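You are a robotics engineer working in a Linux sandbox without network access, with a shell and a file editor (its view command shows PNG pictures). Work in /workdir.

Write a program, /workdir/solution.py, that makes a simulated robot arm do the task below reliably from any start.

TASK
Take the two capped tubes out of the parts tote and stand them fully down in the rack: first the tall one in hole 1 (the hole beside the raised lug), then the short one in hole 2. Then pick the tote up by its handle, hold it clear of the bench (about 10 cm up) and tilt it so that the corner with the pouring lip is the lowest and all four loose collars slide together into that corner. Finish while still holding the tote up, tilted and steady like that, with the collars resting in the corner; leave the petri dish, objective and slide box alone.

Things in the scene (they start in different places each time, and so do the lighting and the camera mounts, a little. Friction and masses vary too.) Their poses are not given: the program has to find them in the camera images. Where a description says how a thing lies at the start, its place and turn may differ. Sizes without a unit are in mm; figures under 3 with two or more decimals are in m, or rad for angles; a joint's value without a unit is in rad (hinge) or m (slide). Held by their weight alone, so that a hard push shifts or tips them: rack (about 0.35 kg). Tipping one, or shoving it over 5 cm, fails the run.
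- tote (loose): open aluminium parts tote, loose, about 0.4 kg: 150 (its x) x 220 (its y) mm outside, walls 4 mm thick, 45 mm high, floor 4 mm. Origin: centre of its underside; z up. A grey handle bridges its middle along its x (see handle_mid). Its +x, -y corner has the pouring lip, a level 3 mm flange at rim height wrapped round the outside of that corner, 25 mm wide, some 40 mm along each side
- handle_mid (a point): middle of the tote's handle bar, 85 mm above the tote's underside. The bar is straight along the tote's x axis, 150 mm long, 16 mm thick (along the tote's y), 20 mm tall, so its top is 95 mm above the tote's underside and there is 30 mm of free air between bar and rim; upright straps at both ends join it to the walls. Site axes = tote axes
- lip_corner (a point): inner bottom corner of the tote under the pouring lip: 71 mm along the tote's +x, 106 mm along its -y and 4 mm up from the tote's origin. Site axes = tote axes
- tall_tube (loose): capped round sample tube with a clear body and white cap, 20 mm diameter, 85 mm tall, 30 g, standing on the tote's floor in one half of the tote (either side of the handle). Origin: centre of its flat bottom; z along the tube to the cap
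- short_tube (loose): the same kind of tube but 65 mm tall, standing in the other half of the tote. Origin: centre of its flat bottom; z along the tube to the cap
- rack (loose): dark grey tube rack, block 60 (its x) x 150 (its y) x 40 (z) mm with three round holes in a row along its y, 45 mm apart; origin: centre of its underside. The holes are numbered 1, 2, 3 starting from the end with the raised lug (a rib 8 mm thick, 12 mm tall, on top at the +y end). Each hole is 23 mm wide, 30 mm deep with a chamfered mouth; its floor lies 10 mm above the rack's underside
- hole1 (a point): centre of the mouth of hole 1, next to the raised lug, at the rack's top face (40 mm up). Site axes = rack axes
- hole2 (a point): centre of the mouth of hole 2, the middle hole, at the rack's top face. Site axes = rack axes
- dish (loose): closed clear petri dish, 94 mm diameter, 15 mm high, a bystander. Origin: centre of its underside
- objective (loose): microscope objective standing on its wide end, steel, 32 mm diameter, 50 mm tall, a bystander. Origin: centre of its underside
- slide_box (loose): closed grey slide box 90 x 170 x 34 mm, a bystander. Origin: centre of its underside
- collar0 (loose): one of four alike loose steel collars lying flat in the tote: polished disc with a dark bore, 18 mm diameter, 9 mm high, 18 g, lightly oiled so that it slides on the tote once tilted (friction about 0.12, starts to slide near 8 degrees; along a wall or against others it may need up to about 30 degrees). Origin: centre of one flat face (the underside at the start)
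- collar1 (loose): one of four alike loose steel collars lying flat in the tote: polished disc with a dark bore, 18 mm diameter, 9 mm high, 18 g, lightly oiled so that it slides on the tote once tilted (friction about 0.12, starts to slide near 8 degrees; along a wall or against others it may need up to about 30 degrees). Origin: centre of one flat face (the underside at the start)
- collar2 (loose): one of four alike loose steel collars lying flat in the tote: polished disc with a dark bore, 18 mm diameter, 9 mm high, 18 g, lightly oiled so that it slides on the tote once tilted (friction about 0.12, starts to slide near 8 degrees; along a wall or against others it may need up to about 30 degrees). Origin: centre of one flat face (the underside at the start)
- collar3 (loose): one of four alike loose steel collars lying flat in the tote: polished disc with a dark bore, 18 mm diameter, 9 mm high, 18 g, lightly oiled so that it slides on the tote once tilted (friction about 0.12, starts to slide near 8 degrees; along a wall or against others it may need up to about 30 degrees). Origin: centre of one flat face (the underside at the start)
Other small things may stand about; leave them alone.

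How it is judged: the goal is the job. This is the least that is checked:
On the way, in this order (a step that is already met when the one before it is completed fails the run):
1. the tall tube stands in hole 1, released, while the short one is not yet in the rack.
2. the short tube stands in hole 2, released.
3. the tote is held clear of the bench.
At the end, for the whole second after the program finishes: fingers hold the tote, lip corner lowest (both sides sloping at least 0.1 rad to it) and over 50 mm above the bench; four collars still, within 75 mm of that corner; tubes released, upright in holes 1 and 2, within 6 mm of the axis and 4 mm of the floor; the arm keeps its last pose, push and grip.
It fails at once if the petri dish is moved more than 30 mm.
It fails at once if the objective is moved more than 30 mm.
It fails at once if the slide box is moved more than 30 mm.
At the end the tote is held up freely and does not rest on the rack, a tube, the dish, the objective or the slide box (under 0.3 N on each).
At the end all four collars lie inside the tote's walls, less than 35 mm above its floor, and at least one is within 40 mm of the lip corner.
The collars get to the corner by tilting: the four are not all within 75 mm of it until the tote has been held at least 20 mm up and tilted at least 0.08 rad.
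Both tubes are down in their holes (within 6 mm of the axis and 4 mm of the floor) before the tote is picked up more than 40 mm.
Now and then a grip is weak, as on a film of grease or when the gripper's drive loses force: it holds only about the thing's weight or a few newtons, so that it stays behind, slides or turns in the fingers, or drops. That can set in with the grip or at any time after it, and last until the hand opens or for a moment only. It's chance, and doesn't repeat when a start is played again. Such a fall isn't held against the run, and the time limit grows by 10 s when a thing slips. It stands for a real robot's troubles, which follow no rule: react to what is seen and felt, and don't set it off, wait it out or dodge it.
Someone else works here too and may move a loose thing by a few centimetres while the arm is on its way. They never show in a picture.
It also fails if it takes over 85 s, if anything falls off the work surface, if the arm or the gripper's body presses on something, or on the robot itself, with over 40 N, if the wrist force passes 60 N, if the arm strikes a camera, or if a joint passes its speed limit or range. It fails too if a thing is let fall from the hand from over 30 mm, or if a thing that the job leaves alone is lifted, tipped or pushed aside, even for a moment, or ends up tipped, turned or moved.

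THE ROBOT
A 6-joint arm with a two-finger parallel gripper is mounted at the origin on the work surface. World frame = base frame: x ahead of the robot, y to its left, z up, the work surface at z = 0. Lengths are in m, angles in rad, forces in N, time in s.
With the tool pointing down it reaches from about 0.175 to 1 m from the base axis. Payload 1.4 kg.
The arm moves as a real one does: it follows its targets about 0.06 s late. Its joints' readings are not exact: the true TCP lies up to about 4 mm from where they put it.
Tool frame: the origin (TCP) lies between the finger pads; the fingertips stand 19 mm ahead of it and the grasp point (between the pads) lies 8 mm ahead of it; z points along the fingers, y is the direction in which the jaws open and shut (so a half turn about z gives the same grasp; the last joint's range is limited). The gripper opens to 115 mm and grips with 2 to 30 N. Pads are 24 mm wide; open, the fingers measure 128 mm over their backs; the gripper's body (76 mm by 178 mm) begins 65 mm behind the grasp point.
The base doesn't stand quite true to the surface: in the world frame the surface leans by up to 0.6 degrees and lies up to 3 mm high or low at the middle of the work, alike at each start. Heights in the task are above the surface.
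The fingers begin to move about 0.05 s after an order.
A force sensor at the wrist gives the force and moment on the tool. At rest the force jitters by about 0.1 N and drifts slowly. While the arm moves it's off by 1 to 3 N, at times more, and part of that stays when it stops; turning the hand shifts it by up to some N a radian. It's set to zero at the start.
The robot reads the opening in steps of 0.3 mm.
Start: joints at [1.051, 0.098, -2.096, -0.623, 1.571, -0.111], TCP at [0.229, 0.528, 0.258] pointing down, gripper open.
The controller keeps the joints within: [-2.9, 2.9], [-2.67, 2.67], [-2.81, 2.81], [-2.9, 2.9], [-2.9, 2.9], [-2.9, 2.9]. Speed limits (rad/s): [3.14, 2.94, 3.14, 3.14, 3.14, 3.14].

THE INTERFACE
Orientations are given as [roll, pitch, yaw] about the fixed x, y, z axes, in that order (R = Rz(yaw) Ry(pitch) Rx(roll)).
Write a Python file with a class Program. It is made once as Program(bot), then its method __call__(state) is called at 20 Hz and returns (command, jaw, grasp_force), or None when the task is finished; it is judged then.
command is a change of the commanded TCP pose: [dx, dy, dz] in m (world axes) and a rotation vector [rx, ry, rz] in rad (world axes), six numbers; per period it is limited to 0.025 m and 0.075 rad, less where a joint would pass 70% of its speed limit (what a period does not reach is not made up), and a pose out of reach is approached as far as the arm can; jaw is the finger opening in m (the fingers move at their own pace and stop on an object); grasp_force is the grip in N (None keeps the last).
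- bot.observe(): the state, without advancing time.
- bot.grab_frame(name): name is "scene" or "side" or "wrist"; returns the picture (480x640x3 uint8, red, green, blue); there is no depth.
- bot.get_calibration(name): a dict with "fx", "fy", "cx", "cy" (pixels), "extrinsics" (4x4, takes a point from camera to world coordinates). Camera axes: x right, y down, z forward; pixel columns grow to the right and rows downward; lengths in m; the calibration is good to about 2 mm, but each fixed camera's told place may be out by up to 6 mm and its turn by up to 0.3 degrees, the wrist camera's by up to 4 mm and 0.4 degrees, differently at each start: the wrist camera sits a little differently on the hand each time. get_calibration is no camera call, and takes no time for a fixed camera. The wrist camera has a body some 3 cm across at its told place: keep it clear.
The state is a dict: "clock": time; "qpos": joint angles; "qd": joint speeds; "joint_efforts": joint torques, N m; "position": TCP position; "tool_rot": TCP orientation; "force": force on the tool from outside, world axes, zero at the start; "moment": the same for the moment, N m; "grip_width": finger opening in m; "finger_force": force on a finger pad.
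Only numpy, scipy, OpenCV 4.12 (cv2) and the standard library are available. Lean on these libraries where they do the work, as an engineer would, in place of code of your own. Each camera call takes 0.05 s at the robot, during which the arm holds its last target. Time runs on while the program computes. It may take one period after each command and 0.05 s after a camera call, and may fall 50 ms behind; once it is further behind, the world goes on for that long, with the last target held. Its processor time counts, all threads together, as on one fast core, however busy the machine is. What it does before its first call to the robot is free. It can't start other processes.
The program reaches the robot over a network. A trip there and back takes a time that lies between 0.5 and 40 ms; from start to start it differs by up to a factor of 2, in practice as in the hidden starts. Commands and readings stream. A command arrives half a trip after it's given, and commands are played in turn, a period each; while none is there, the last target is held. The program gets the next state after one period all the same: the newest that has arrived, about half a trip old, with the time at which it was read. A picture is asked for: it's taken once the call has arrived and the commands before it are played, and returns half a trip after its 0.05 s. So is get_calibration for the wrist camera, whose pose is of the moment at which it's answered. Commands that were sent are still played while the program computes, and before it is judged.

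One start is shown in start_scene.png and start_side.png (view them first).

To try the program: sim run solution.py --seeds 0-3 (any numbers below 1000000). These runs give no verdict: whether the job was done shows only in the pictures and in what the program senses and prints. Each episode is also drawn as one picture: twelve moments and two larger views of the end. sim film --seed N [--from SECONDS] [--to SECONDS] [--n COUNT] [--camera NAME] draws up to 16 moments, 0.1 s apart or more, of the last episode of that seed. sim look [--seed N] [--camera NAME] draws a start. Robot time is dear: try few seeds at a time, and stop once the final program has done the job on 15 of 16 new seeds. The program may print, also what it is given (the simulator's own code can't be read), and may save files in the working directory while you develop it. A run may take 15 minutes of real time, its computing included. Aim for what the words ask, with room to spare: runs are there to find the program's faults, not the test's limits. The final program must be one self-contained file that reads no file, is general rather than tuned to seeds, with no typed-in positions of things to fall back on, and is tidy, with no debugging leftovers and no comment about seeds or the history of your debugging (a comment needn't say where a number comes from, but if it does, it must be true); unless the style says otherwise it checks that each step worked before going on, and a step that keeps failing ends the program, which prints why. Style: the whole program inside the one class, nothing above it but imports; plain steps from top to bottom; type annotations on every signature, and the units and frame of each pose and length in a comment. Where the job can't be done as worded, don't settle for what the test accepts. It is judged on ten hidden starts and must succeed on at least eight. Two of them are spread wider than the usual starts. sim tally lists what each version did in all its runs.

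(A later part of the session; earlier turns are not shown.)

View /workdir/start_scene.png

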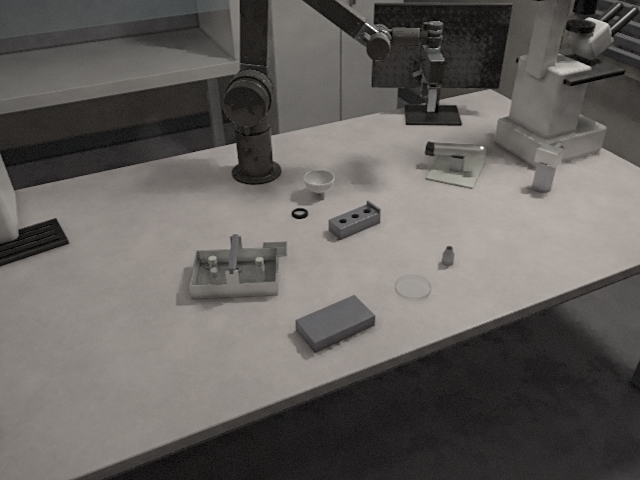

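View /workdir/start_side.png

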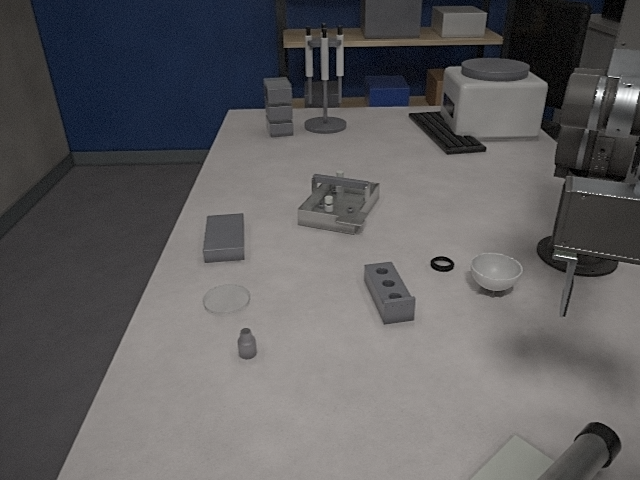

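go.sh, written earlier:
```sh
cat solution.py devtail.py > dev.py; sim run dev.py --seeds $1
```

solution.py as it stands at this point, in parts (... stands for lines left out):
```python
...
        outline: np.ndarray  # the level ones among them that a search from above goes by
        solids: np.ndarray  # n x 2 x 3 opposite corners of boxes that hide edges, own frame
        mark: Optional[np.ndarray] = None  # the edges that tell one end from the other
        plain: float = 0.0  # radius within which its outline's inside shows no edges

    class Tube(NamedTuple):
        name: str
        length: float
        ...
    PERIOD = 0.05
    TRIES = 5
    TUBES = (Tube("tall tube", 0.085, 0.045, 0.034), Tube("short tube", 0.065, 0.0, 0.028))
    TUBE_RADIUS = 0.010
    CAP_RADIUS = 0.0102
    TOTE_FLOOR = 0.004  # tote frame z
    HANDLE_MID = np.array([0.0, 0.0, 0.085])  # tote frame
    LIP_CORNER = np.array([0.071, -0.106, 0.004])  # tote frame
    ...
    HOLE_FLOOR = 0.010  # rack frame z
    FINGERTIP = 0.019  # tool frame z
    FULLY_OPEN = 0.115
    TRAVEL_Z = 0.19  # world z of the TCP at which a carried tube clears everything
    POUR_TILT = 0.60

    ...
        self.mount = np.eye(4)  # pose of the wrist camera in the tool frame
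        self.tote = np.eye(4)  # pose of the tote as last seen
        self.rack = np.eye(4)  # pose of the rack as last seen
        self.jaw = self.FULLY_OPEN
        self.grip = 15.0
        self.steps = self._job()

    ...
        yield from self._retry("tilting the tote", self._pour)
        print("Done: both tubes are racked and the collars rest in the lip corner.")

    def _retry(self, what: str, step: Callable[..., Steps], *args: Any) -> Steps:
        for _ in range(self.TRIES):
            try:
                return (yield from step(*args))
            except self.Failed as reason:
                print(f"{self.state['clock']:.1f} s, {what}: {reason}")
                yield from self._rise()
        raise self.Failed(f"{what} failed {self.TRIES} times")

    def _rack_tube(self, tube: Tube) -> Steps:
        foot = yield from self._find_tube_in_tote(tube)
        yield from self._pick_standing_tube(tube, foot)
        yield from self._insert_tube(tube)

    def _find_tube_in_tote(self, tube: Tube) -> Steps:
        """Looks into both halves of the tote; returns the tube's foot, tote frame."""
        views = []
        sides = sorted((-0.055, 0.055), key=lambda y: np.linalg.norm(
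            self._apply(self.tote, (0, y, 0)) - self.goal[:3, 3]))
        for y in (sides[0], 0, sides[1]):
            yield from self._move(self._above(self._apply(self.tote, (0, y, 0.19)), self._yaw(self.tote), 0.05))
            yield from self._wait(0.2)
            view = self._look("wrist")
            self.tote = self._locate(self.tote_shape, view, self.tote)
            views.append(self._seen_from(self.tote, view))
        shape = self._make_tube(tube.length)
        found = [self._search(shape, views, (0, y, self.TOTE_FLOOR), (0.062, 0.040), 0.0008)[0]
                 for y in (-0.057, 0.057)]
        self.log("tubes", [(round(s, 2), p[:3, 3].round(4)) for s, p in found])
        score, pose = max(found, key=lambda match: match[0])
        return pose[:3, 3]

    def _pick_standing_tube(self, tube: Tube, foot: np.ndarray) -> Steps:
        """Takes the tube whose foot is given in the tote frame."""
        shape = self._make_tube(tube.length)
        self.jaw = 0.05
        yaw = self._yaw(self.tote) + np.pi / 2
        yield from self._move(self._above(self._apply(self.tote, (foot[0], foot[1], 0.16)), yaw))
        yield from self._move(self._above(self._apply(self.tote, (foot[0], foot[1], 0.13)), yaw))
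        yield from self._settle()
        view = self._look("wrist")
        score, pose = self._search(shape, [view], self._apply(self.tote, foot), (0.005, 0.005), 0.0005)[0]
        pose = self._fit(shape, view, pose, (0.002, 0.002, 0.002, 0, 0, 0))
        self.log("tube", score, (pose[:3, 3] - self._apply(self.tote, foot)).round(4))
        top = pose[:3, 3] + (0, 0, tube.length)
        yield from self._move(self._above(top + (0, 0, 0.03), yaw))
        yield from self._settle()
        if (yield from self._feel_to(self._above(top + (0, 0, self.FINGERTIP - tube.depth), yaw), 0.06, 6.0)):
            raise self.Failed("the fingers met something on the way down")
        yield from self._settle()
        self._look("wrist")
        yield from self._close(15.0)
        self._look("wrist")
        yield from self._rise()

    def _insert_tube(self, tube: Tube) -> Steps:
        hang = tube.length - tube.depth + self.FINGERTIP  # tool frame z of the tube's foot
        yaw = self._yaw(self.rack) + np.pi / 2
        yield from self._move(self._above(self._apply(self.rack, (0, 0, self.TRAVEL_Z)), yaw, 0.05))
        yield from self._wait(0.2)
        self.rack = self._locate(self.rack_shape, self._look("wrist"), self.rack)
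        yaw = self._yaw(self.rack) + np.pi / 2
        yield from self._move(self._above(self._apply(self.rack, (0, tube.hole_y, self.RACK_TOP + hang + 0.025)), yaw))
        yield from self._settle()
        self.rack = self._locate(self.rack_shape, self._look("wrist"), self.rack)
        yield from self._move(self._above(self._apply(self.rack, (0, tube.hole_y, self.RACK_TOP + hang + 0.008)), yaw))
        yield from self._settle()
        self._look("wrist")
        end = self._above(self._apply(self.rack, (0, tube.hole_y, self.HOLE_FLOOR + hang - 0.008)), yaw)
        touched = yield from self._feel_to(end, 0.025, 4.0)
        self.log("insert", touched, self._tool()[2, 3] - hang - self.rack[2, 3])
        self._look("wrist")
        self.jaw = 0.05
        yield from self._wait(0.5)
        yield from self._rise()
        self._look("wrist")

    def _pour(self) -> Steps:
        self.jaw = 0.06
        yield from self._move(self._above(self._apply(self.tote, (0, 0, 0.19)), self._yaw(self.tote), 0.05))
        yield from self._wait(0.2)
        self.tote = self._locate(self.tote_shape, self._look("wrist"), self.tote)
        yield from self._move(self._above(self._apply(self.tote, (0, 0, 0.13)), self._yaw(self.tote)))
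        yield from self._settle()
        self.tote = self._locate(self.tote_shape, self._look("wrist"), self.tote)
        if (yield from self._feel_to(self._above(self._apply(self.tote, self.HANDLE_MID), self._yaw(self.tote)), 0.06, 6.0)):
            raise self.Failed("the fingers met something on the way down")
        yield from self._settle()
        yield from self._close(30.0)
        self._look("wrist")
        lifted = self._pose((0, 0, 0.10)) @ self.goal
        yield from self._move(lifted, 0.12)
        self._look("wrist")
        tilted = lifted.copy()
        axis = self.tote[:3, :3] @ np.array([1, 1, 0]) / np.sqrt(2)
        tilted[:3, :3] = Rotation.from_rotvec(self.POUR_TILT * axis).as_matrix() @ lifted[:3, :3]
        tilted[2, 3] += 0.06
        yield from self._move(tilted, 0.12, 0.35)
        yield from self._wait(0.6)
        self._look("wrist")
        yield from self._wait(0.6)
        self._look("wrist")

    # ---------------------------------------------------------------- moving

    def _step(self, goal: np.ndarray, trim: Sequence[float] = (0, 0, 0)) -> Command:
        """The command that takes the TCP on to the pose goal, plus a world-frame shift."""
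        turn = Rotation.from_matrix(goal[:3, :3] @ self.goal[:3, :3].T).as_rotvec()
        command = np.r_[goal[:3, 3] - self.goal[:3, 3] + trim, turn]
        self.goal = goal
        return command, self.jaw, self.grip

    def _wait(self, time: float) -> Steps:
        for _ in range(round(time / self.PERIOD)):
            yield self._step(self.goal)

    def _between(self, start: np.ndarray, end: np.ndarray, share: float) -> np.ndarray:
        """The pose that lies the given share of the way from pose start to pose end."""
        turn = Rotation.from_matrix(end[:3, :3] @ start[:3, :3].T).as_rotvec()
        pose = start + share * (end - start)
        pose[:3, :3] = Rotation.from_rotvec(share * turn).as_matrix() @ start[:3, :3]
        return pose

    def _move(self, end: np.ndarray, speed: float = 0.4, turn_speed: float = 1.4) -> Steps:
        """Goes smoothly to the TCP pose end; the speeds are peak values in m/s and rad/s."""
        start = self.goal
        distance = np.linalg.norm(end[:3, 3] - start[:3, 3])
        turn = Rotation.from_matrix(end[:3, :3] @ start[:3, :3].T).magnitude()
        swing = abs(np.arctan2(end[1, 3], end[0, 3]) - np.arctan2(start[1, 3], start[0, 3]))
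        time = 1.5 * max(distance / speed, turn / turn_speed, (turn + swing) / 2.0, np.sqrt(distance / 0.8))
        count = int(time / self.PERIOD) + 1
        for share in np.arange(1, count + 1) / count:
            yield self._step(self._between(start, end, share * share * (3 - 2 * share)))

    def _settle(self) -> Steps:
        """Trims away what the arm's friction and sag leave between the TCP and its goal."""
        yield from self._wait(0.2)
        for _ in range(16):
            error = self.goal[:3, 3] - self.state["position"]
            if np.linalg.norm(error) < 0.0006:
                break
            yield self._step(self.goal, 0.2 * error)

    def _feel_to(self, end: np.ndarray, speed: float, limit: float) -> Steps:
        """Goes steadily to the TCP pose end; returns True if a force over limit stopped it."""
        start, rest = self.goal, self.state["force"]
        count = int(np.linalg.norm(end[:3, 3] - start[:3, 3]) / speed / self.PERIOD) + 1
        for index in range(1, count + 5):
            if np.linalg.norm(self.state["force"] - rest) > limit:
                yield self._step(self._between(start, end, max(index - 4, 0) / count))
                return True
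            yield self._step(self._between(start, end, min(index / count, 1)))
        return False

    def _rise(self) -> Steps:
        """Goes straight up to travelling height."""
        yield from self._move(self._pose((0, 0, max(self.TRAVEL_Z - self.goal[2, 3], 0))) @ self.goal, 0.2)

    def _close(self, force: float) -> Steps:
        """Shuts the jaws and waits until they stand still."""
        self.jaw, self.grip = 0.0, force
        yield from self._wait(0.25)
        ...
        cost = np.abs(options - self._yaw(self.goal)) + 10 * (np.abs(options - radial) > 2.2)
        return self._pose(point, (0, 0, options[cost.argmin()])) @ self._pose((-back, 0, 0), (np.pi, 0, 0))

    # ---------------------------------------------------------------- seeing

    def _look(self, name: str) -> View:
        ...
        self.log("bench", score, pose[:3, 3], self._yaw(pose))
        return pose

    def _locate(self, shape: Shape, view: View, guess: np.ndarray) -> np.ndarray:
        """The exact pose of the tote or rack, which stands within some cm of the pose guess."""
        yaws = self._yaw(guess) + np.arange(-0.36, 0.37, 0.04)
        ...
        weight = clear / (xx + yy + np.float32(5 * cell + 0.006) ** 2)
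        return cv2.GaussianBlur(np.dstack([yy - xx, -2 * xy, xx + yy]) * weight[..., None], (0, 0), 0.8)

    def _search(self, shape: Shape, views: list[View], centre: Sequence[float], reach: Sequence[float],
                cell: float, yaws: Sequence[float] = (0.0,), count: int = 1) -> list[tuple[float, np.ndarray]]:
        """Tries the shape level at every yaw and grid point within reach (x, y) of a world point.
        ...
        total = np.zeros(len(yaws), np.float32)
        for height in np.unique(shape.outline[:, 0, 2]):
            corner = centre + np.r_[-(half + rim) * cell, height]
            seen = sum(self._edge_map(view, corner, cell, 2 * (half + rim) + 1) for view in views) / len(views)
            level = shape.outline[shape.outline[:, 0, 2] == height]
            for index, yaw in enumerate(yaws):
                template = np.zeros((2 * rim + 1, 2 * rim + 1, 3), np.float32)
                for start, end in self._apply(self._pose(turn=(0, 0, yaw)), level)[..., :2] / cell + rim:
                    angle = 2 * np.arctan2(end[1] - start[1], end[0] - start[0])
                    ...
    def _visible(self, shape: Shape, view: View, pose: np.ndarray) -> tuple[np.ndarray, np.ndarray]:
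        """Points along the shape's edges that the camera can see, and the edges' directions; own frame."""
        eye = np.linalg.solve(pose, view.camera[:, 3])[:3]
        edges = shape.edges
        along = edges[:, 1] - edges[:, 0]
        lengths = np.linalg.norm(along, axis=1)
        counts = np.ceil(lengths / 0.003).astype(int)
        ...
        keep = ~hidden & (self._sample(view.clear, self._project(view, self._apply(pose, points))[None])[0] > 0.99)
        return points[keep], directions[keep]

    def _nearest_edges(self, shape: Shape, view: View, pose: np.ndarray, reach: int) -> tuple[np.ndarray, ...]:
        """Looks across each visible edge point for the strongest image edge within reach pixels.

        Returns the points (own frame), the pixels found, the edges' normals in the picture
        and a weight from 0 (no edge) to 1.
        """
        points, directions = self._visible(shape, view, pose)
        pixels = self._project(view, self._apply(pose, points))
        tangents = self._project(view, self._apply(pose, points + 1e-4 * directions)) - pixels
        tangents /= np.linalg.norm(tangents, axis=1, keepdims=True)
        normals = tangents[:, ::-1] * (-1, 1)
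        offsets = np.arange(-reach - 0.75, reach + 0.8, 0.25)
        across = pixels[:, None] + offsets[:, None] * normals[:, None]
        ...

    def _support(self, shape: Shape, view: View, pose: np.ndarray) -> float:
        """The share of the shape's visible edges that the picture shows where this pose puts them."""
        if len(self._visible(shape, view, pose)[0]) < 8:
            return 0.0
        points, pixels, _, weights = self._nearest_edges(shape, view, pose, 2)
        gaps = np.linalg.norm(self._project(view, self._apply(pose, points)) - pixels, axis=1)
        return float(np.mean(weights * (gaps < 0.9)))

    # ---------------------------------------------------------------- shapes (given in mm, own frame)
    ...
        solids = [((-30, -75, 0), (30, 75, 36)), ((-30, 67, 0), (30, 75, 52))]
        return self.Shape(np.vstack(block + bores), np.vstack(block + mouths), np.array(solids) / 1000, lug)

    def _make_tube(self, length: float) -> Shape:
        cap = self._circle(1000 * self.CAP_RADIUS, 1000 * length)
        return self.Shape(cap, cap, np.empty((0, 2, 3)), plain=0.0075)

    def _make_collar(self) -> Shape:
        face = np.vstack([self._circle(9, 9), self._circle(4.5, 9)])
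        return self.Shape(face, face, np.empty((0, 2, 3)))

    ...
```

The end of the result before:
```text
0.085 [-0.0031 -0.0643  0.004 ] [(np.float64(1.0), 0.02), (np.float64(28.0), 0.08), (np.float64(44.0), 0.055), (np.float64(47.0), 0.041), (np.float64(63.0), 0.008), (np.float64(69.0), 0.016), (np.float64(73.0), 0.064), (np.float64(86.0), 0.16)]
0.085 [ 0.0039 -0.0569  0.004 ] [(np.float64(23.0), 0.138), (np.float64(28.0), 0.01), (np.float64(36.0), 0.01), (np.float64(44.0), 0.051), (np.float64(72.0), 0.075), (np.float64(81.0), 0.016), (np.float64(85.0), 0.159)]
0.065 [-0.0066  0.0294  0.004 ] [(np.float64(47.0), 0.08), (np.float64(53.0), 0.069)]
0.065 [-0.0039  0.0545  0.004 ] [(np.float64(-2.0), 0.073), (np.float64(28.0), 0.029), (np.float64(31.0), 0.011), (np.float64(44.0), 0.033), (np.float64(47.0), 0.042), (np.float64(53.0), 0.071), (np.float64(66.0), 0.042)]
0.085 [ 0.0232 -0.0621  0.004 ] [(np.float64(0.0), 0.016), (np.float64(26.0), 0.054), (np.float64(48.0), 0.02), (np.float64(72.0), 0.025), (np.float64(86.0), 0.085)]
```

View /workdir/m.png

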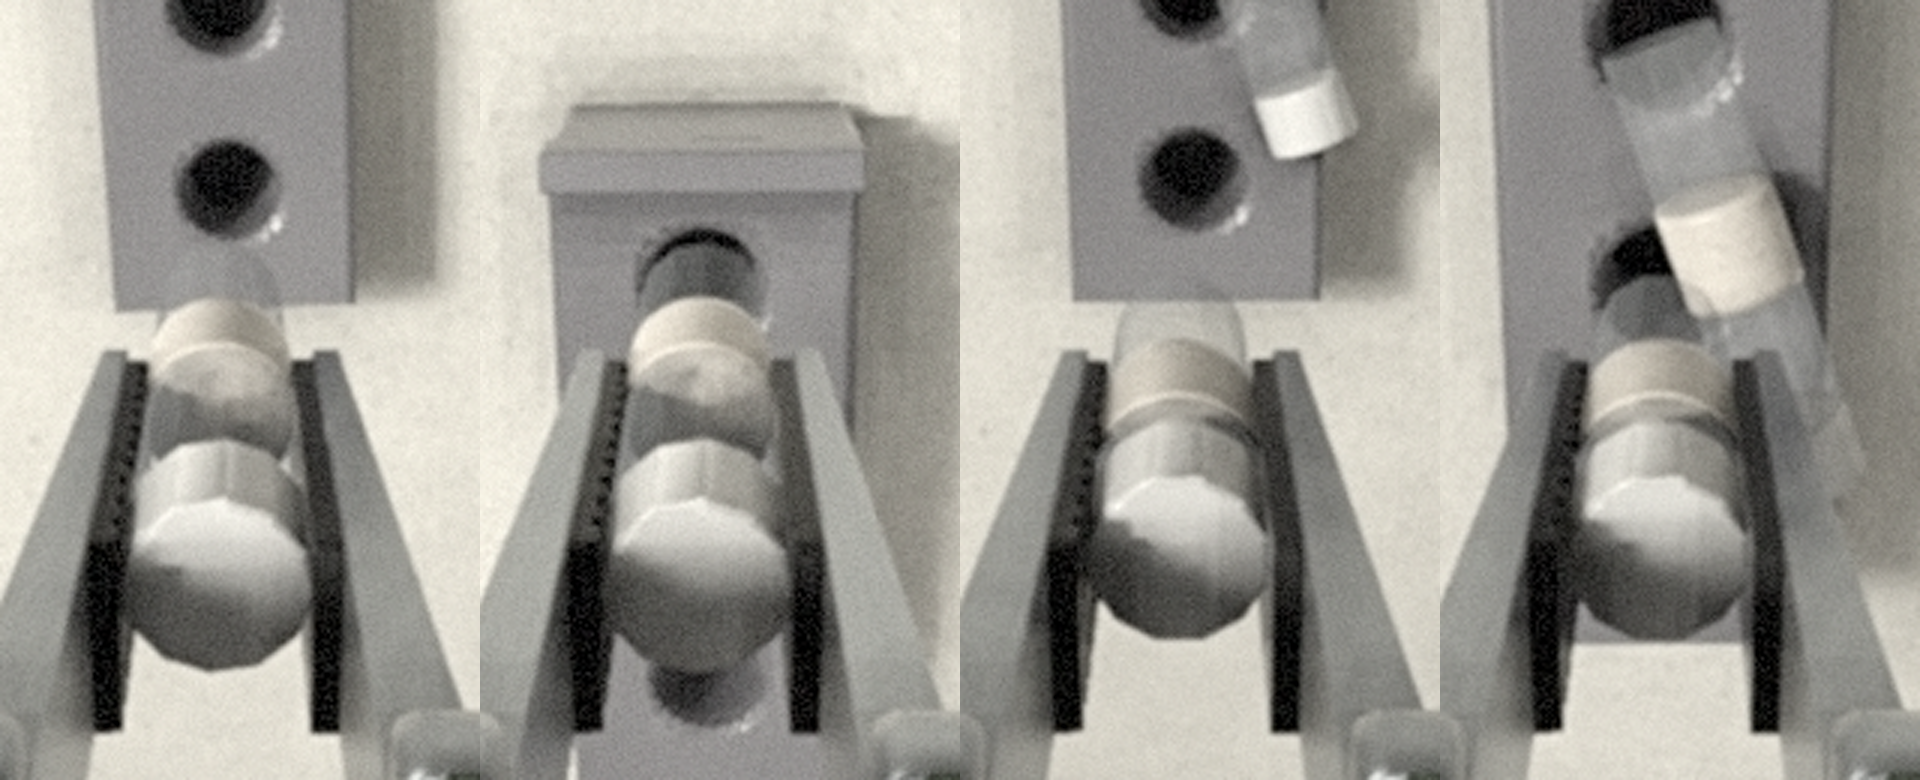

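```bash
cd /workdir; python3 - <<'E'
s=open('solution.py').read()
def cut(a,b,new):
    global s
    i=s.index(a);j=s.index(b,i); s=s[:i]+new+s[j:]
s=s.replace('''shows no edges
''','''shows no edges
        length: float = 0.0  # for a tube, which stands along its own z: its length
''')
s=s.replace('''    TUBE_RADIUS = 0.010
    CAP_RADIUS = 0.0102
''','''    TUBE_RADIUS = 0.0098  # as it looks: the cap is a polygon
''').replace("TRAVEL_Z = 0.19","TRAVEL_Z = 0.20")
s=s.replace('''        self.jaw = self.FULLY_OPEN
''','''        self.feet: dict[Program.Tube, np.ndarray] = {}  # where tubes were seen to stand, tote frame
        self.held: Optional[np.ndarray] = None  # pose of the thing in the fingers, tool frame
        self.jaw = self.FULLY_OPEN
''')
cut("    def _retry(","    # ---------------------------------------------------------------- moving",'''    def _retry(self, what: str, step: Callable[..., Steps], *args: Any) -> Steps:
        for _ in range(self.TRIES):
            try:
                return (yield from step(*args))
            except self.Failed as reason:
                print(f"{self.state['clock']:.1f} s, {what}: {reason}")
                yield from self._rise()
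        raise self.Failed(f"{what} failed {self.TRIES} times")

    # ---------------------------------------------------------------- the tubes

    def _rack_tube(self, tube: Tube) -> Steps:
        if self.held is None:
            if tube not in self.feet:
                yield from self._survey_tote(tube)
            yield from self._pick_from_tote(tube)
        yield from self._insert(tube)
        yield from self._check_racked(tube)

    def _survey_tote(self, tube: Tube) -> Steps:
        """Looks into the tote from three places and notes where this tube and any later one stand."""
        self.jaw = self.FULLY_OPEN
        toward = np.sign(np.linalg.solve(self.tote, self.goal[:, 3])[1])
        views = []
        for y in toward * np.array([0.055, 0, -0.055]):
            yield from self._move(self._above(self._apply(self.tote, (0, y, 0.19)), self._yaw(self.tote), 0.05))
            yield from self._wait(0.15)
            view = self._look("wrist")
            self.tote = self._locate(self.tote_shape, view, self.tote)
            views.append(self._seen_from(self.tote, view))
        wanted = self.TUBES[self.TUBES.index(tube):]
        options = []
        for side in (-0.057, 0.057):
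            options.append([self._search(self._make_tube(one.length), views, (0, y, self.TOTE_FLOOR),
                                         (0.062, 0.040), 0.0008)[0] for one, y in zip(wanted, (side, -side))])
        self.log("tubes", [[(round(s, 2), p[:2, 3].round(4).tolist()) for s, p in o] for o in options])
        best = max(options, key=lambda option: sum(score for score, _ in option))
        self.feet = {one: pose[:3, 3] for one, (score, pose) in zip(wanted, best) if score > 0.0}
        if tube not in self.feet:
            raise self.Failed("it is not standing in the tote")

    def _pick_from_tote(self, tube: Tube) -> Steps:
        shape, foot = self._make_tube(tube.length), self.feet.pop(tube)
        side = np.sign(foot[1])
        dodge = side * max(0.027 - abs(foot[1]), 0)  # along the tote's y, to keep the fingers off the handle
        self.jaw = 0.045

        def over_tube() -> np.ndarray:
            place = self._apply(self.tote, (foot[0], foot[1] + dodge, 0.13))
            return self._above(place, self._yaw(self.tote) + side * np.pi / 2, insist=abs(foot[1]) < 0.04)

        view = yield from self._hover_over_tote(over_tube)
        score, pose = self._search(shape, [view], self._apply(self.tote, foot), (0.004, 0.004), 0.0006)[0]
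        pose = self._fit(shape, view, pose, (0.001, 0.001, 0, 0, 0, 0), (2, 2))
        self.log("tube", score, self._support(shape, view, pose), pose[:3, 3] - self._apply(self.tote, foot))
        if score < 0.0:
            raise self.Failed("it is no longer where it was seen")
        grasp = over_tube()
        grasp[:3, 3] = self._apply(pose, (0, 0, tube.length - tube.depth + self.FINGERTIP)) + dodge * self.tote[:3, 1]
        yield from self._descend(grasp)
        yield from self._take(pose, 0.020, 15.0)
        self.held = self._pose((self.held[0, 3], 0, self.held[2, 3]), (np.pi, 0, 0))
        yield from self._rise()

    def _hover_over_tote(self, place: Callable[[], np.ndarray]) -> Steps:
        """Goes to a TCP pose that depends on the tote's, following the tote if it has been moved."""
        for _ in range(3):
            yield from self._move(place(), corner=True)
            yield from self._settle()
            view = self._look("wrist")
            self.tote = self._locate(self.tote_shape, view, self.tote)
            if np.linalg.norm(place()[:3, 3] - self.goal[:3, 3]) < 0.006:
                return view
        raise self.Failed("the tote does not stay in one place")

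    def _insert(self, tube: Tube) -> Steps:
        """Stands the held tube in its hole and lets go of it."""
        def tube_at(height: float) -> np.ndarray:
            """The TCP pose that holds the tube upright with its foot this high over the hole's floor."""
            foot = self._apply(self.rack, (0, tube.hole_y, self.HOLE_FLOOR + height))
            upright = self._above(foot, self._yaw(self.rack) + np.pi / 2) @ self._pose(turn=(np.pi, 0, 0))
            return upright @ np.linalg.inv(self.held)

        centre = self._apply(self.rack, (0, 0, self.TRAVEL_Z))
        yield from self._move(self._above(centre, self._yaw(self.rack) + np.pi / 2, 0.04))
        yield from self._wait(0.15)
        view = self._look("wrist")
        self._measure_held_tube(tube, view)
        self.rack = self._locate(self.rack_shape, view, self.rack)
        for _ in range(3):
            yield from self._move(tube_at(0.048), corner=True)
            yield from self._settle()
            view = self._look("wrist")
            self._measure_held_tube(tube, view)
            self.rack = self._locate(self.rack_shape, view, self.rack, same_height=True)
            if np.linalg.norm(tube_at(0.048)[:3, 3] - self.goal[:3, 3]) < 0.004:
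                break
        else:
            raise self.Failed("the hole does not stay under the tube")
        yield from self._move(tube_at(0.036))
        touched = yield from self._feel_to(tube_at(0.004), 0.025, 5.0)
        if not touched:
            touched = yield from self._feel_to(tube_at(-0.005), 0.010, 3.0)
        height = self.state["position"][2] - tube_at(0)[2, 3]
        self.log("insert", touched, height, self.state["force"])
        if height > 0.010:
            raise self.Failed(f"it met something {1000 * height:.0f} mm above the hole's floor")
        yield from self._let_go(0.045)
        yield from self._rise(0.15)

    def _measure_held_tube(self, tube: Tube, view: View) -> None:
        """Sees how the tube has slid or turned between the pads, and masks it out of the picture."""
        shape, in_hand = self._make_tube(tube.length), self._seen_from(view.tool, view)
        support, held = self._track(shape, in_hand, self.held, np.arange(-6, 6.1, 1) / 1000,
                                    np.arange(-10, 30.1, 2) / 1000, np.arange(-0.4, 0.41, 0.025))
        self.log("held", support, self.held[:3, 3], held[:3, 3], held[0, 2], self._support(shape, in_hand, self.held))
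        self.held = held
        self._hide(view, self._apply(view.tool @ held, 1.15 * shape.edges[:, 0] - (0, 0, 0.075 * tube.length)))

    def _check_racked(self, tube: Tube) -> Steps:
        yield from self._wait(0.1)
        view = self._look("wrist")
        self.rack = self._locate(self.rack_shape, view, self.rack, same_height=True)
        for one in self.TUBES[:self.TUBES.index(tube) + 1]:
            shape, foot = self._make_tube(one.length), self._apply(self.rack, (0, one.hole_y, self.HOLE_FLOOR))
            score, pose = self._search(shape, [view], foot, (0.004, 0.004), 0.0006)[0]
            self.log("racked", one.name, score, pose[:3, 3] - foot)

    # ---------------------------------------------------------------- the tote

    def _pour(self) -> Steps:
        self.jaw = 0.055

        def over_handle() -> np.ndarray:
            return self._above(self._apply(self.tote, (0, 0, 0.14)), self._yaw(self.tote), insist=True)

        yield from self._hover_over_tote(over_handle)
        grasp = over_handle()
        grasp[:3, 3] = self._apply(self.tote, self.HANDLE_MID - (0, 0, 0.003))
        yield from self._descend(grasp)
        yield from self._take(self.tote, 0.016, 30.0)
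        lifted = self._pose((0, 0, 0.11)) @ self.goal
        yield from self._move(lifted, 0.15)
        self._look("wrist")
        tilted = lifted.copy()
        axis = self.tote[:3, :3] @ np.array([1, 1, 0]) / np.sqrt(2)
        tilted[:3, :3] = Rotation.from_rotvec(self.POUR_TILT * axis).as_matrix() @ lifted[:3, :3]
        tilted[2, 3] += 0.055
        yield from self._move(tilted, 0.12, 0.45)
        for _ in range(2):
            yield from self._wait(0.4)
            view = self._look("wrist")
            view = self._seen_from(view.tool, view)
            support, held = self._track(self.tote_shape, view, self.held, np.arange(-6, 6.1, 2) / 1000,
                                        np.arange(-2, 24.1, 2) / 1000, np.arange(-0.4, 0.41, 0.02))
            self.log("tote held", support, self.held[:3, 3], held[:3, 3], held[:3, 2])
            found = self._search(self.collar_shape, [self._seen_from(held, view)], (0.025, -0.06, self.TOTE_FLOOR), (0.04, 0.04), 0.0008, count=6)
            self.log([(round(s, 2), (1000 * p[:2, 3]).round().tolist()) for s, p in found])

''')
cut("    def _step(","    def _wait(",'''    def _step(self, goal: np.ndarray) -> Command:
        """The command that takes the TCP on to the pose goal."""
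        if self.held is not None and self.state["grip_width"] < 0.010:
            self.held = None
            raise self.Failed("it slipped out of the fingers")
        turn = Rotation.from_matrix(goal[:3, :3] @ self.goal[:3, :3].T).as_rotvec()
        command = np.r_[goal[:3, 3] - self.goal[:3, 3], turn]
        self.goal = goal
        return command, self.jaw, self.grip

''')
cut("    def _move(","    # ---------------------------------------------------------------- seeing",'''    def _move(self, end: np.ndarray, speed: float = 0.48, turn_speed: float = 1.45, corner: bool = False) -> Steps:
        """Goes smoothly to the TCP pose end; the speeds are peak values in m/s and rad/s.

        With corner, the path keeps its height at first and comes down from above.
        """
        start = self.goal
        shares = np.linspace(0, 1, 41)
        drop = min(end[2, 3] - start[2, 3], 0) if corner else 0
        places = start[:3, 3] + np.outer(shares, end[:3, 3] - start[:3, 3])
        distance = np.linalg.norm(end[:3, 3] - start[:3, 3])
        turn = Rotation.from_matrix(end[:3, :3] @ start[:3, :3].T).magnitude()
        swing = abs(np.arctan2(end[1, 3], end[0, 3]) - np.arctan2(start[1, 3], start[0, 3]))
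        time = max(1.6 * max(distance / speed, turn / turn_speed, (turn + swing) / 2.1), 0.3 + 1.8 * np.sqrt(distance))
        count = int(time / self.PERIOD) + 1
        lead = 0.3 if drop else 0.0
        for index in range(1, round(count + lead * min(count, 20)) + 1):
            pose = self._between(start, end, self._ease(index / count))
            if drop:
                span = min(count, 20)
                pose[2, 3] = start[2, 3] + drop * self._ease((index - round(count + lead * span)) / span + 1)
            yield self._step(pose)

    @staticmethod
    def _ease(share: float) -> float:
        return (1 - np.cos(np.pi * np.clip(share, 0, 1))) / 2

    def _settle(self) -> Steps:
        """Waits until the arm has caught up with its goal and stopped swinging."""
        for _ in range(20):
            before = self.state["position"]
            yield self._step(self.goal)
            now = self.state["position"]
            if np.linalg.norm(now - self.goal[:3, 3]) < 0.0012 and np.linalg.norm(now - before) < 0.0004:
                return

    def _feel_to(self, end: np.ndarray, speed: float, limit: float) -> Steps:
        """Goes steadily to the TCP pose end; returns True if a force over limit stopped it."""
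        start, rest = self.goal, self.state["force"]
        count = int(np.linalg.norm(end[:3, 3] - start[:3, 3]) / speed / self.PERIOD) + 1
        for index in range(1, count + 3):
            if np.linalg.norm(self.state["force"] - rest) > limit:
                self.log("force", self.state["force"] - rest)
                yield self._step(self._between(start, end, (index - 4) / count))
                yield from self._wait(0.1)
                return True
            yield self._step(self._between(start, end, min(index / count, 1)))
        return False

    def _descend(self, grasp: np.ndarray) -> Steps:
        """Lines the open fingers up with the TCP pose grasp, then feels its way down to it."""
        lined_up = grasp.copy()
        lined_up[2, 3] = self.goal[2, 3] - 0.005
        yield from self._move(lined_up)
        if (yield from self._feel_to(grasp, 0.05, 5.0)):
            raise self.Failed("the fingers met something on the way down")
        yield from self._settle()

    def _rise(self, height: float = TRAVEL_Z) -> Steps:
        """Goes straight up until the TCP is at least at this world z."""
        if self.goal[2, 3] < height:
            yield from self._move(self._pose((0, 0, height - self.goal[2, 3])) @ self.goal, 0.25)

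    def _take(self, pose: np.ndarray, width: float, force: float) -> Steps:
        """Shuts the jaws on a thing of this width that is at this pose."""
        self.jaw, self.grip = 0.0, force
        yield from self._wait(0.25)
        for _ in range(15):
            before = self.state["grip_width"]
            yield from self._wait(0.1)
            if abs(self.state["grip_width"] - before) < 0.0005:
                break
        closed = self.state["grip_width"]
        if abs(closed - width) > 0.003:
            yield from self._let_go(0.045)
            raise self.Failed(f"the jaws shut to {1000 * closed:.0f} mm instead of {1000 * width:.0f} mm")
        self.held = np.linalg.inv(self._tool()) @ pose

    def _let_go(self, jaw: float) -> Steps:
        self.jaw, self.held = jaw, None
        for _ in range(20):
            yield self._step(self.goal)
            if self.state["grip_width"] > jaw - 0.005:
                return

    def _above(self, point: np.ndarray, yaw: float, back: float = 0.0, insist: bool = False) -> np.ndarray:
        """A TCP pose pointing down at a world point, set back along the tool's x.

        Of the two equal grasps, yaw and yaw + pi, it takes one that leaves the last joint
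        well inside its range: yaw if it is to insist, else the one that needs less turning.
        """
        radial = np.arctan2(point[1], point[0])
        options = radial + (yaw + np.array([0, np.pi]) - radial + np.pi) % (2 * np.pi) - np.pi
        cost = np.array([0, 1]) if insist else np.abs(options - self._yaw(self.goal))
        cost = cost + 10 * (np.abs(options - radial) > 2.2)
        return self._pose(point, (0, 0, options[cost.argmin()])) @ self._pose((-back, 0, 0), (np.pi, 0, 0))

''')
# rotation must follow the last joint's range rather than the shortest way
s=s.replace('''        pose[:3, :3] = Rotation.from_rotvec(share * turn).as_matrix() @ start[:3, :3]
''','''        pose[:3, :3] = Rotation.from_rotvec(share * turn).as_matrix() @ start[:3, :3]
''').replace('''        turn = Rotation.from_matrix(end[:3, :3] @ start[:3, :3].T).as_rotvec()
        pose = start''','''        turn = self._turn(start, end)
        pose = start''').replace("turn = Rotation.from_matrix(end[:3, :3] @ start[:3, :3].T).magnitude()","turn = np.linalg.norm(self._turn(start, end))")
s=s.replace('''    def _between(''','''    def _turn(self, start: np.ndarray, end: np.ndarray) -> np.ndarray:
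        """The world rotation vector between two TCP poses, the way round that the last joint allows."""
        turn = Rotation.from_matrix(end[:3, :3] @ start[:3, :3].T).as_rotvec()
        if abs(self._yaw(end) - self._yaw(start)) > np.pi and abs(turn[2]) > 1:
            return turn * (1 - 2 * np.pi / np.linalg.norm(turn))
        return turn

    def _between(''')
s=s.replace('''        shares = np.linspace(0, 1, 41)
''','').replace('''        places = start[:3, 3] + np.outer(shares, end[:3, 3] - start[:3, 3])
''','')
cut("    def _locate(","    def _search(",'''    def _locate(self, shape: Shape, view: View, guess: np.ndarray, same_height: bool = False) -> np.ndarray:
        """The exact pose of the tote or rack, which stands within some cm of the pose guess."""
        yaws = self._yaw(guess) + np.arange(-0.36, 0.37, 0.04)
        score, rough = self._search(shape, [view], guess[:3, 3], (0.06, 0.06), 0.002, yaws)[0]
        slack = (0.004, 0.004, 0 if same_height else 0.004, 0, 0, 0.04)
        starts = [guess] + [rough @ self._pose((0, 0, z)) for z in ((0,) if same_height else (-0.004, 0, 0.003))]
        fits = [self._fit(shape, view, start, slack) for start in starts]
        support, pose = max(((self._support(shape, view, fit), fit) for fit in fits), key=lambda match: match[0])
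        ends = [pose, pose @ self._pose(turn=(0, 0, np.pi))]
        marks = [self._support(shape._replace(edges=shape.mark), view, end) for end in ends]
        self.log("locate", round(score, 2), support, np.round(marks, 2), pose[:3, 3], self._yaw(pose))
        if support < 0.35:
            raise self.Failed("the wrist camera does not show what was expected")
        return pose

    def _track(self, shape: Shape, view: View, held: np.ndarray, xs: np.ndarray, zs: np.ndarray,
               turns: np.ndarray) -> tuple[float, np.ndarray]:
        """Finds a held thing that may have slid along the tool's x and z and turned about its y.

        The view and the poses are in the tool frame. Returns the match's support and pose.
        """
        edge_map = self._edge_map(view.image, view.clear, 0.012)
        points, directions = self._visible(shape, view, held)
        shifts = np.stack(np.meshgrid(xs, 0, zs), -1).reshape(-1, 1, 3)
        best = (-1.0, held)
        for turn in turns:
            turned = self._pose(turn=(0, turn, 0)) @ held
            pixels = self._project(view, self._apply(turned, points) + shifts)
            along = np.subtract(*self._project(view, self._apply(turned, [points + 1e-4 * directions, points])))
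            angles = 2 * np.arctan2(along[:, 1], along[:, 0])
            seen = self._sample(edge_map, pixels)
            scores = (seen[..., 0] * np.cos(angles) + seen[..., 1] * np.sin(angles)).mean(1)
            if scores.max() > best[0]:
                best = (scores.max(), self._pose(shifts[scores.argmax(), 0]) @ turned)
        fits = [self._fit(shape, view, start, (0.001, 0.0005, 0.001, 0.005, 0.02, 0.005), (3, 2, 2))
                for start in (held, best[1])]
        supports = [self._support(shape, view, fit) for fit in fits]
        index = int(supports[1] > supports[0] + 0.08)
        self.log("  track", supports, best[1][:3, 3], best[1][0, 2])
        return supports[index], fits[index]

    @staticmethod
    def _edge_map(image: np.ndarray, clear: np.ndarray, faint: float) -> np.ndarray:
        """Per pixel: cos and sin of twice the edge's angle, and 1; all fading out for slopes under faint."""
        dx = cv2.Sobel(image, cv2.CV_32F, 1, 0, scale=1 / 8)
        dy = cv2.Sobel(image, cv2.CV_32F, 0, 1, scale=1 / 8)
        xx, yy, xy = (cv2.transform(product, np.ones((1, 3))) for product in (dx * dx, dy * dy, dx * dy))
        weight = clear / (xx + yy + np.float32(faint ** 2))
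        return cv2.GaussianBlur(cv2.merge([(yy - xx) * weight, -2 * xy * weight, (xx + yy) * weight]), (0, 0), 0.8)

    def _edges_from_above(self, view: View, corner: np.ndarray, cell: float, size: np.ndarray) -> np.ndarray:
        """The edge map of the picture cast on a level grid that starts at the world point corner."""
        grid = np.array([[cell, 0, corner[0]], [0, cell, corner[1]], [0, 0, corner[2]], [0, 0, 1]])
        warp = view.lens @ np.linalg.inv(view.camera)[:3] @ grid
        flags = cv2.INTER_LINEAR | cv2.WARP_INVERSE_MAP
        image = cv2.warpPerspective(view.image, warp, tuple(size), flags=flags, borderMode=cv2.BORDER_REPLICATE)
        clear = cv2.warpPerspective(view.clear, warp, tuple(size), flags=flags)
        return self._edge_map(image, clear, 0.006 + 5 * cell)

''')
s=s.replace("seen = sum(self._edge_map(view, corner, cell, 2 * (half + rim) + 1) for view in views) / len(views)",
"""seen = sum(self._edges_from_above(view, corner, cell, 2 * (half + rim) + 1) for view in views) / len(views)
            seen = np.ascontiguousarray(seen[..., :3 if shape.plain else 2])""").replace("2 * rim + 1, 3), np.float32)","2 * rim + 1, seen.shape[2]), np.float32)")
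s=s.replace('''        edges = shape.edges
''','''        edges = self._tube_edges_facing(shape, eye) if shape.length else shape.edges
''')
s=s.replace('''    def _nearest_edges(''','''    def _tube_edges_facing(self, shape: Shape, eye: np.ndarray) -> np.ndarray:
        """The parts of a tube's rings that face an eye point, and its two flanks; own frame."""
        middles = shape.edges.mean(1)
        facing = ((eye - middles)[:, :2] * middles[:, :2]).sum(1) > 0
        facing |= (middles[:, 2] > shape.length - 0.001) & (eye[2] > shape.length)
        across = self.TUBE_RADIUS * np.array([-eye[1], eye[0], 0]) / np.hypot(*eye[:2])
        flanks = [(side * across, side * across + (0, 0, shape.length)) for side in (-1, 1)]
        return np.vstack([shape.edges[facing], flanks]) if np.hypot(*eye[:2]) > 0.03 else shape.edges[facing]

    def _nearest_edges(''')
cut("    def _make_tube(","    def _make_collar",'''    def _make_tube(self, length: float) -> Shape:
        """Its rings: the foot, both edges of the label and both edges of the cap."""
        rings = [self._circle(1000 * self.TUBE_RADIUS, z) for z in (0, 27.5, 47, 1000 * length - 12, 1000 * length)]
        return self.Shape(np.vstack(rings), rings[-1], np.empty((0, 2, 3)), plain=0.007, length=length)

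''')
s=s.replace('''        points, directions = self._visible(shape, view, pose)
        pixels = self._project(view, self._apply(pose, points))
''','''        points, directions = self._visible(shape, view, pose)
        if not len(points):
            return points, np.empty((0, 2)), np.empty((0, 2)), np.empty(0)
        pixels = self._project(view, self._apply(pose, points))
''').replace('''        if len(self._visible(shape, view, pose)[0]) < 8:
            return 0.0
''','').replace("return float(np.mean(weights * (gaps < 0.9)))","return float(np.sum(weights * (gaps < 0.9)) / max(len(points), 20))")
open('solution.py','w').write(s)
E
sh go.sh 8,10
```

```text
seed 8: ran (46.18 s, 9.26 s of it while the program computed)
  peaks (forces smoothed over 0.04 s; joint_speed as a share of its limit): {'wrist_N': 0.66, 'joint_speed': 0.49}
  printed:
    0.1 mount [0.0, -0.001, -0.0007] 0.9958
    0.24 bench 0.31 [0.572, 0.028, 0.0] -1.885
    0.24 bench 0.3165 [0.412, 0.208, 0.0] -0.1047
    4.22 locate 0.61 0.5979 [0.67, 0.07] [0.5753, 0.0296, 0.0032] -1.9126
    5.62 locate 0.63 0.6368 [0.64, 0.08] [0.5749, 0.0292, 0.0025] -1.9109
    6.97 locate 0.61 0.5819 [0.33, 0.09] [0.5749, 0.0292, 0.002] -1.9128
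    6.97 tubes [[(0.59, [-0.0032, -0.065]), (0.21, [-0.0104, 0.0242])], [(-0.2, [-0.012, 0.0258]), (0.12, [-0.0016, -0.0714])]]
    9.57 locate 0.37 0.6328 [0.38, 0.0] [0.5741, 0.0293, 0.0027] -1.9096
    9.57 tube -0.2012 0.4978 [0.0006, -0.0002, 0.0]
    9.6 s, racking the tall tube: it is no longer where it was seen
    12.74 locate 0.61 0.6359 [0.81, 0.07] [0.5743, 0.0303, 0.0025] -1.9114
    14.11 locate 0.61 0.6514 [0.71, 0.06] [0.574, 0.0304, 0.0023] -1.9094
    15.52 locate 0.61 0.6273 [0.71, 0.08] [0.574, 0.0302, 0.0024] -1.9107
    15.52 tubes [[(0.62, [-0.0024, -0.065]), (0.25, [-0.0104, 0.0242])], [(-0.21, [-0.008, 0.0258]), (0.11, [-0.0048, -0.0706])]]
    18.19 locate 0.38 0.6416 [0.39, 0.0] [0.5743, 0.0293, 0.0028] -1.9102
    18.19 tube -0.1663 0.5097 [0.0007, 0.0005, 0.0]
    18.2 s, racking the tall tube: it is no longer where it was seen
    21.37 locate 0.61 0.6124 [0.85, 0.1] [0.5743, 0.0305, 0.0027] -1.9097
    22.77 locate 0.61 0.6661 [0.64, 0.06] [0.5739, 0.0302, 0.0024] -1.9094
    24.17 locate 0.61 0.5772 [0.52, 0.08] [0.574, 0.0302, 0.0023] -1.9106
    24.17 tubes [[(0.63, [-0.0024, -0.065]), (0.24, [-0.0104, 0.025])], [(-0.2, [-0.008, 0.0258]), (0.09, [-0.0048, -0.0706])]]
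    26.77 locate 0.37 0.6609 [0.39, 0.0] [0.5743, 0.0293, 0.0027] -1.91
    26.77 tube -0.1959 0.5201 [0.0006, 0.0005, 0.0]
    26.8 s, racking the tall tube: it is no longer where it was seen
    29.9 locate 0.61 0.6249 [0.89, 0.08] [0.5743, 0.0305, 0.0026] -1.9097
    31.23 locate 0.61 0.6642 [0.62, 0.06] [0.5739, 0.0302, 0.0024] -1.9088
    32.57 locate 0.61 0.5927 [0.49, 0.06] [0.574, 0.0302, 0.0023] -1.9105
    32.57 tubes [[(0.64, [-0.0024, -0.065]), (0.23, [-0.0104, 0.025])], [(-0.22, [-0.008, 0.0258]), (0.12, [-0.004, -0.069])]]
    35.18 locate 0.37 0.6576 [0.39, 0.0] [0.5742, 0.0293, 0.0027] -1.9099
    35.18 tube -0.2056 0.4923 [0.0007, 0.0007, 0.0]
    35.2 s, racking the tall tube: it is no longer where it was seen
    38.34 locate 0.61 0.6126 [0.88, 0.08] [0.5743, 0.0305, 0.0027] -1.91
    39.71 locate 0.61 0.6572 [0.65, 0.09] [0.5739, 0.0302, 0.0024] -1.9088
    41.06 locate 0.61 0.5888 [0.44, 0.06] [0.574, 0.0302, 0.0022] -1.9102
    41.06 tubes [[(0.63, [-0.0024, -0.065]), (0.24, [-0.0104, 0.0242])], [(-0.22, [-0.0072, 0.0258]), (0.1, [-0.004, -0.069])]]
    43.69 locate 0.37 0.6574 [0.38, 0.0] [0.5742, 0.0293, 0.0027] -1.9098
    43.69 tube -0.2092 0.465 [0.0007, 0.0006, 0.0]
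    43.7 s, racking the tall tube: it is no longer where it was seen
    Stopped: racking the tall tube failed 5 times
    /workdir/d/r1799214910.43.pkl
seed 10: ran (55.25 s, 6.34 s of it while the program computed)
  peaks (forces smoothed over 0.04 s; joint_speed as a share of its limit): {'wrist_N': 11.2, 'joint_speed': 0.43}
  printed:
    0.12 mount [-0.0014, -0.0021, 0.0022] 0.996
    0.28 bench 0.3818 [0.532, -0.188, 0.0] 0.1047
    0.28 bench 0.4825 [0.54, 0.264, 0.0] -0.2094
    4.59 locate 0.54 0.586 [0.33, 0.03] [0.532, -0.1953, 0.0038] 0.1236
    6.04 locate 0.6 0.6481 [0.57, 0.06] [0.5319, -0.1958, 0.0032] 0.124
    7.42 locate 0.6 0.614 [0.49, 0.02] [0.5317, -0.1959, 0.0029] 0.1237
    7.42 tubes [[(0.35, [0.004, -0.0642]), (0.46, [-0.0072, 0.0306])], [(-0.1, [-0.004, 0.0314]), (-0.06, [0.0024, -0.0674])]]
    10.11 locate 0.34 0.5684 [0.47, 0.0] [0.5317, -0.1946, 0.0036] 0.122
    10.11 tube 0.5564 0.5092 [-0.0002, -0.0002, 0.0]
    15.66   track [0.5558189153671265, 0.5335216522216797] [-0.02, 0.0, 0.0942] 0.3429
    15.66 held 0.5558 [-0.0008, 0.0, 0.0708] [-0.0007, 0.0002, 0.0706] 0.0077 0.4068
    15.66 locate 0.61 0.5453 [0.83, 0.13] [0.5374, 0.2601, -0.0005] -0.1746
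    17.32   track [0.7021689414978027, 0.5397180318832397] [-0.0189, 0.0002, 0.0901] 0.3501
    17.32 held 0.7022 [-0.0007, 0.0002, 0.0706] [-0.0011, -0.0001, 0.0695] 0.0196 0.6175
    17.32 locate 0.2 0.6722 [0.81, 0.0] [0.538, 0.2602, -0.0005] -0.1698
    19.83 force [-1.8558, 0.3133, 7.1927]
    19.98 insert True 0.0029 [-0.0605, -0.739, 2.9256]
    21.24 locate 0.47 0.6143 [0.87, 0.0] [0.5379, 0.2606, -0.0005] -0.1685
    21.24 racked tall tube 0.0105 [0.0006, 0.0, 0.0]
    24.43 locate 0.31 0.661 [0.0, 0.04] [0.5318, -0.1949, 0.003] 0.1227
    24.43 tube 0.4539 0.5049 [-0.0, -0.0005, 0.0]
    30.18   track [0.7382598519325256, 0.7778292298316956] [-0.0165, 0.0, 0.0688] 0.3663
    30.18 held 0.7383 [-0.0007, 0.0, 0.057] [-0.0013, -0.0, 0.0573] 0.0193 0.3897
    30.18 locate 0.59 0.5372 [0.96, 0.13] [0.5379, 0.26, 0.0013] -0.1812
    32.64   track [0.7550771832466125, 0.8405601382255554] [-0.0158, -0.0, 0.0674] 0.361
    32.64 held 0.8406 [-0.0013, -0.0, 0.0573] [-0.0157, -0.0, 0.0674] 0.3632 0.7723
    32.64 locate 0.33 0.6982 [0.92, 0.39] [0.5379, 0.2604, 0.0013] -0.1718
    34.52   track [0.8092871904373169, 0.7915570735931396] [-0.0137, -0.0, 0.0614] 0.3632
    34.52 held 0.8093 [-0.0157, -0.0, 0.0674] [-0.0159, -0.0, 0.0665] 0.3685 0.8022
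    34.52 locate 0.3 0.5803 [0.83, 0.0] [0.5382, 0.2602, 0.0013] -0.16
    36.34 force [-2.0193, -1.9597, 9.2477]
    36.49 insert True 0.0138 [-0.5362, -0.4048, -0.0062]
    36.5 s, racking the short tube: it met something 14 mm above the hole's floor
    38.3   track [0.7172260880470276, 0.8356319069862366] [-0.0209, -0.0, 0.0785] 0.3685
    38.3 held 0.8356 [-0.0159, -0.0, 0.0665] [-0.0207, -0.0, 0.0768] 0.3701 0.0941
    38.3 locate 0.64 0.6485 [0.91, 0.08] [0.5394, 0.2611, 0.0018] -0.1679
    39.81   track [0.6927069425582886, 0.5917500257492065] [-0.0237, -0.0, 0.0848] 0.3701
    39.81 held 0.6927 [-0.0207, -0.0, 0.0768] [-0.0203, -0.0003, 0.0768] 0.3706 0.4945
    39.81 locate 0.31 0.6166 [0.85, 0.0] [0.5399, 0.2613, 0.0018] -0.1588
    42.27 force [-1.2365, -0.8539, 4.8037]
    42.42 insert True 0.0028 [-0.318, -0.7463, 3.0157]
    43.62 locate 0.49 0.6753 [0.88, 0.0] [0.5392, 0.261, 0.0018] -0.1672
    43.62 racked tall tube 0.7934 [0.0006, 0.0006, 0.0]
    43.62 racked short tube -0.1052 [0.0006, 0.0018, 0.0]
    46.26 locate 0.55 0.6717 [0.49, 0.01] [0.5316, -0.1958, 0.0031] 0.1242
    53.12   track [0.7320023775100708, 0.7320023775100708] [-0.0005, 0.0006, 0.0828] 0.002
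    53.12 tote held 0.732 [-0.0005, 0.0006, 0.0828] [-0.0003, 0.001, 0.0826] [-0.0039, -0.0086, -1.0]
    53.12 [(0.68, [44.0, -97.0]), (0.68, [62.0, -61.0]), (0.65, [62.0, -79.0]), (0.49, [63.0, -98.0]), (0.27, [27.0, -90.0]), (0.18, [-9.0, -86.0])]
    53.77   track [0.7383753657341003, 0.7383753657341003] [-0.0005, 0.0006, 0.0828] 0.002
    53.77 tote held 0.7384 [-0.0005, 0.0006, 0.0828] [-0.0002, 0.001, 0.0826] [-0.0045, -0.0087, -1.0]
    53.77 [(0.68, [44.0, -97.0]), (0.68, [62.0, -61.0]), (0.64, [62.0, -79.0]), (0.49, [63.0, -98.0]), (0.27, [27.0, -89.0]), (0.17, [-9.0, -86.0])]
    Done: both tubes are racked and the collars rest in the lip corner.
    /workdir/d/r1799214924.71.pkl
seed 8 drawn, picture: /workdir/pics/film_24_8.png
seed 10 drawn, picture: /workdir/pics/film_24_10.png
2 run
```

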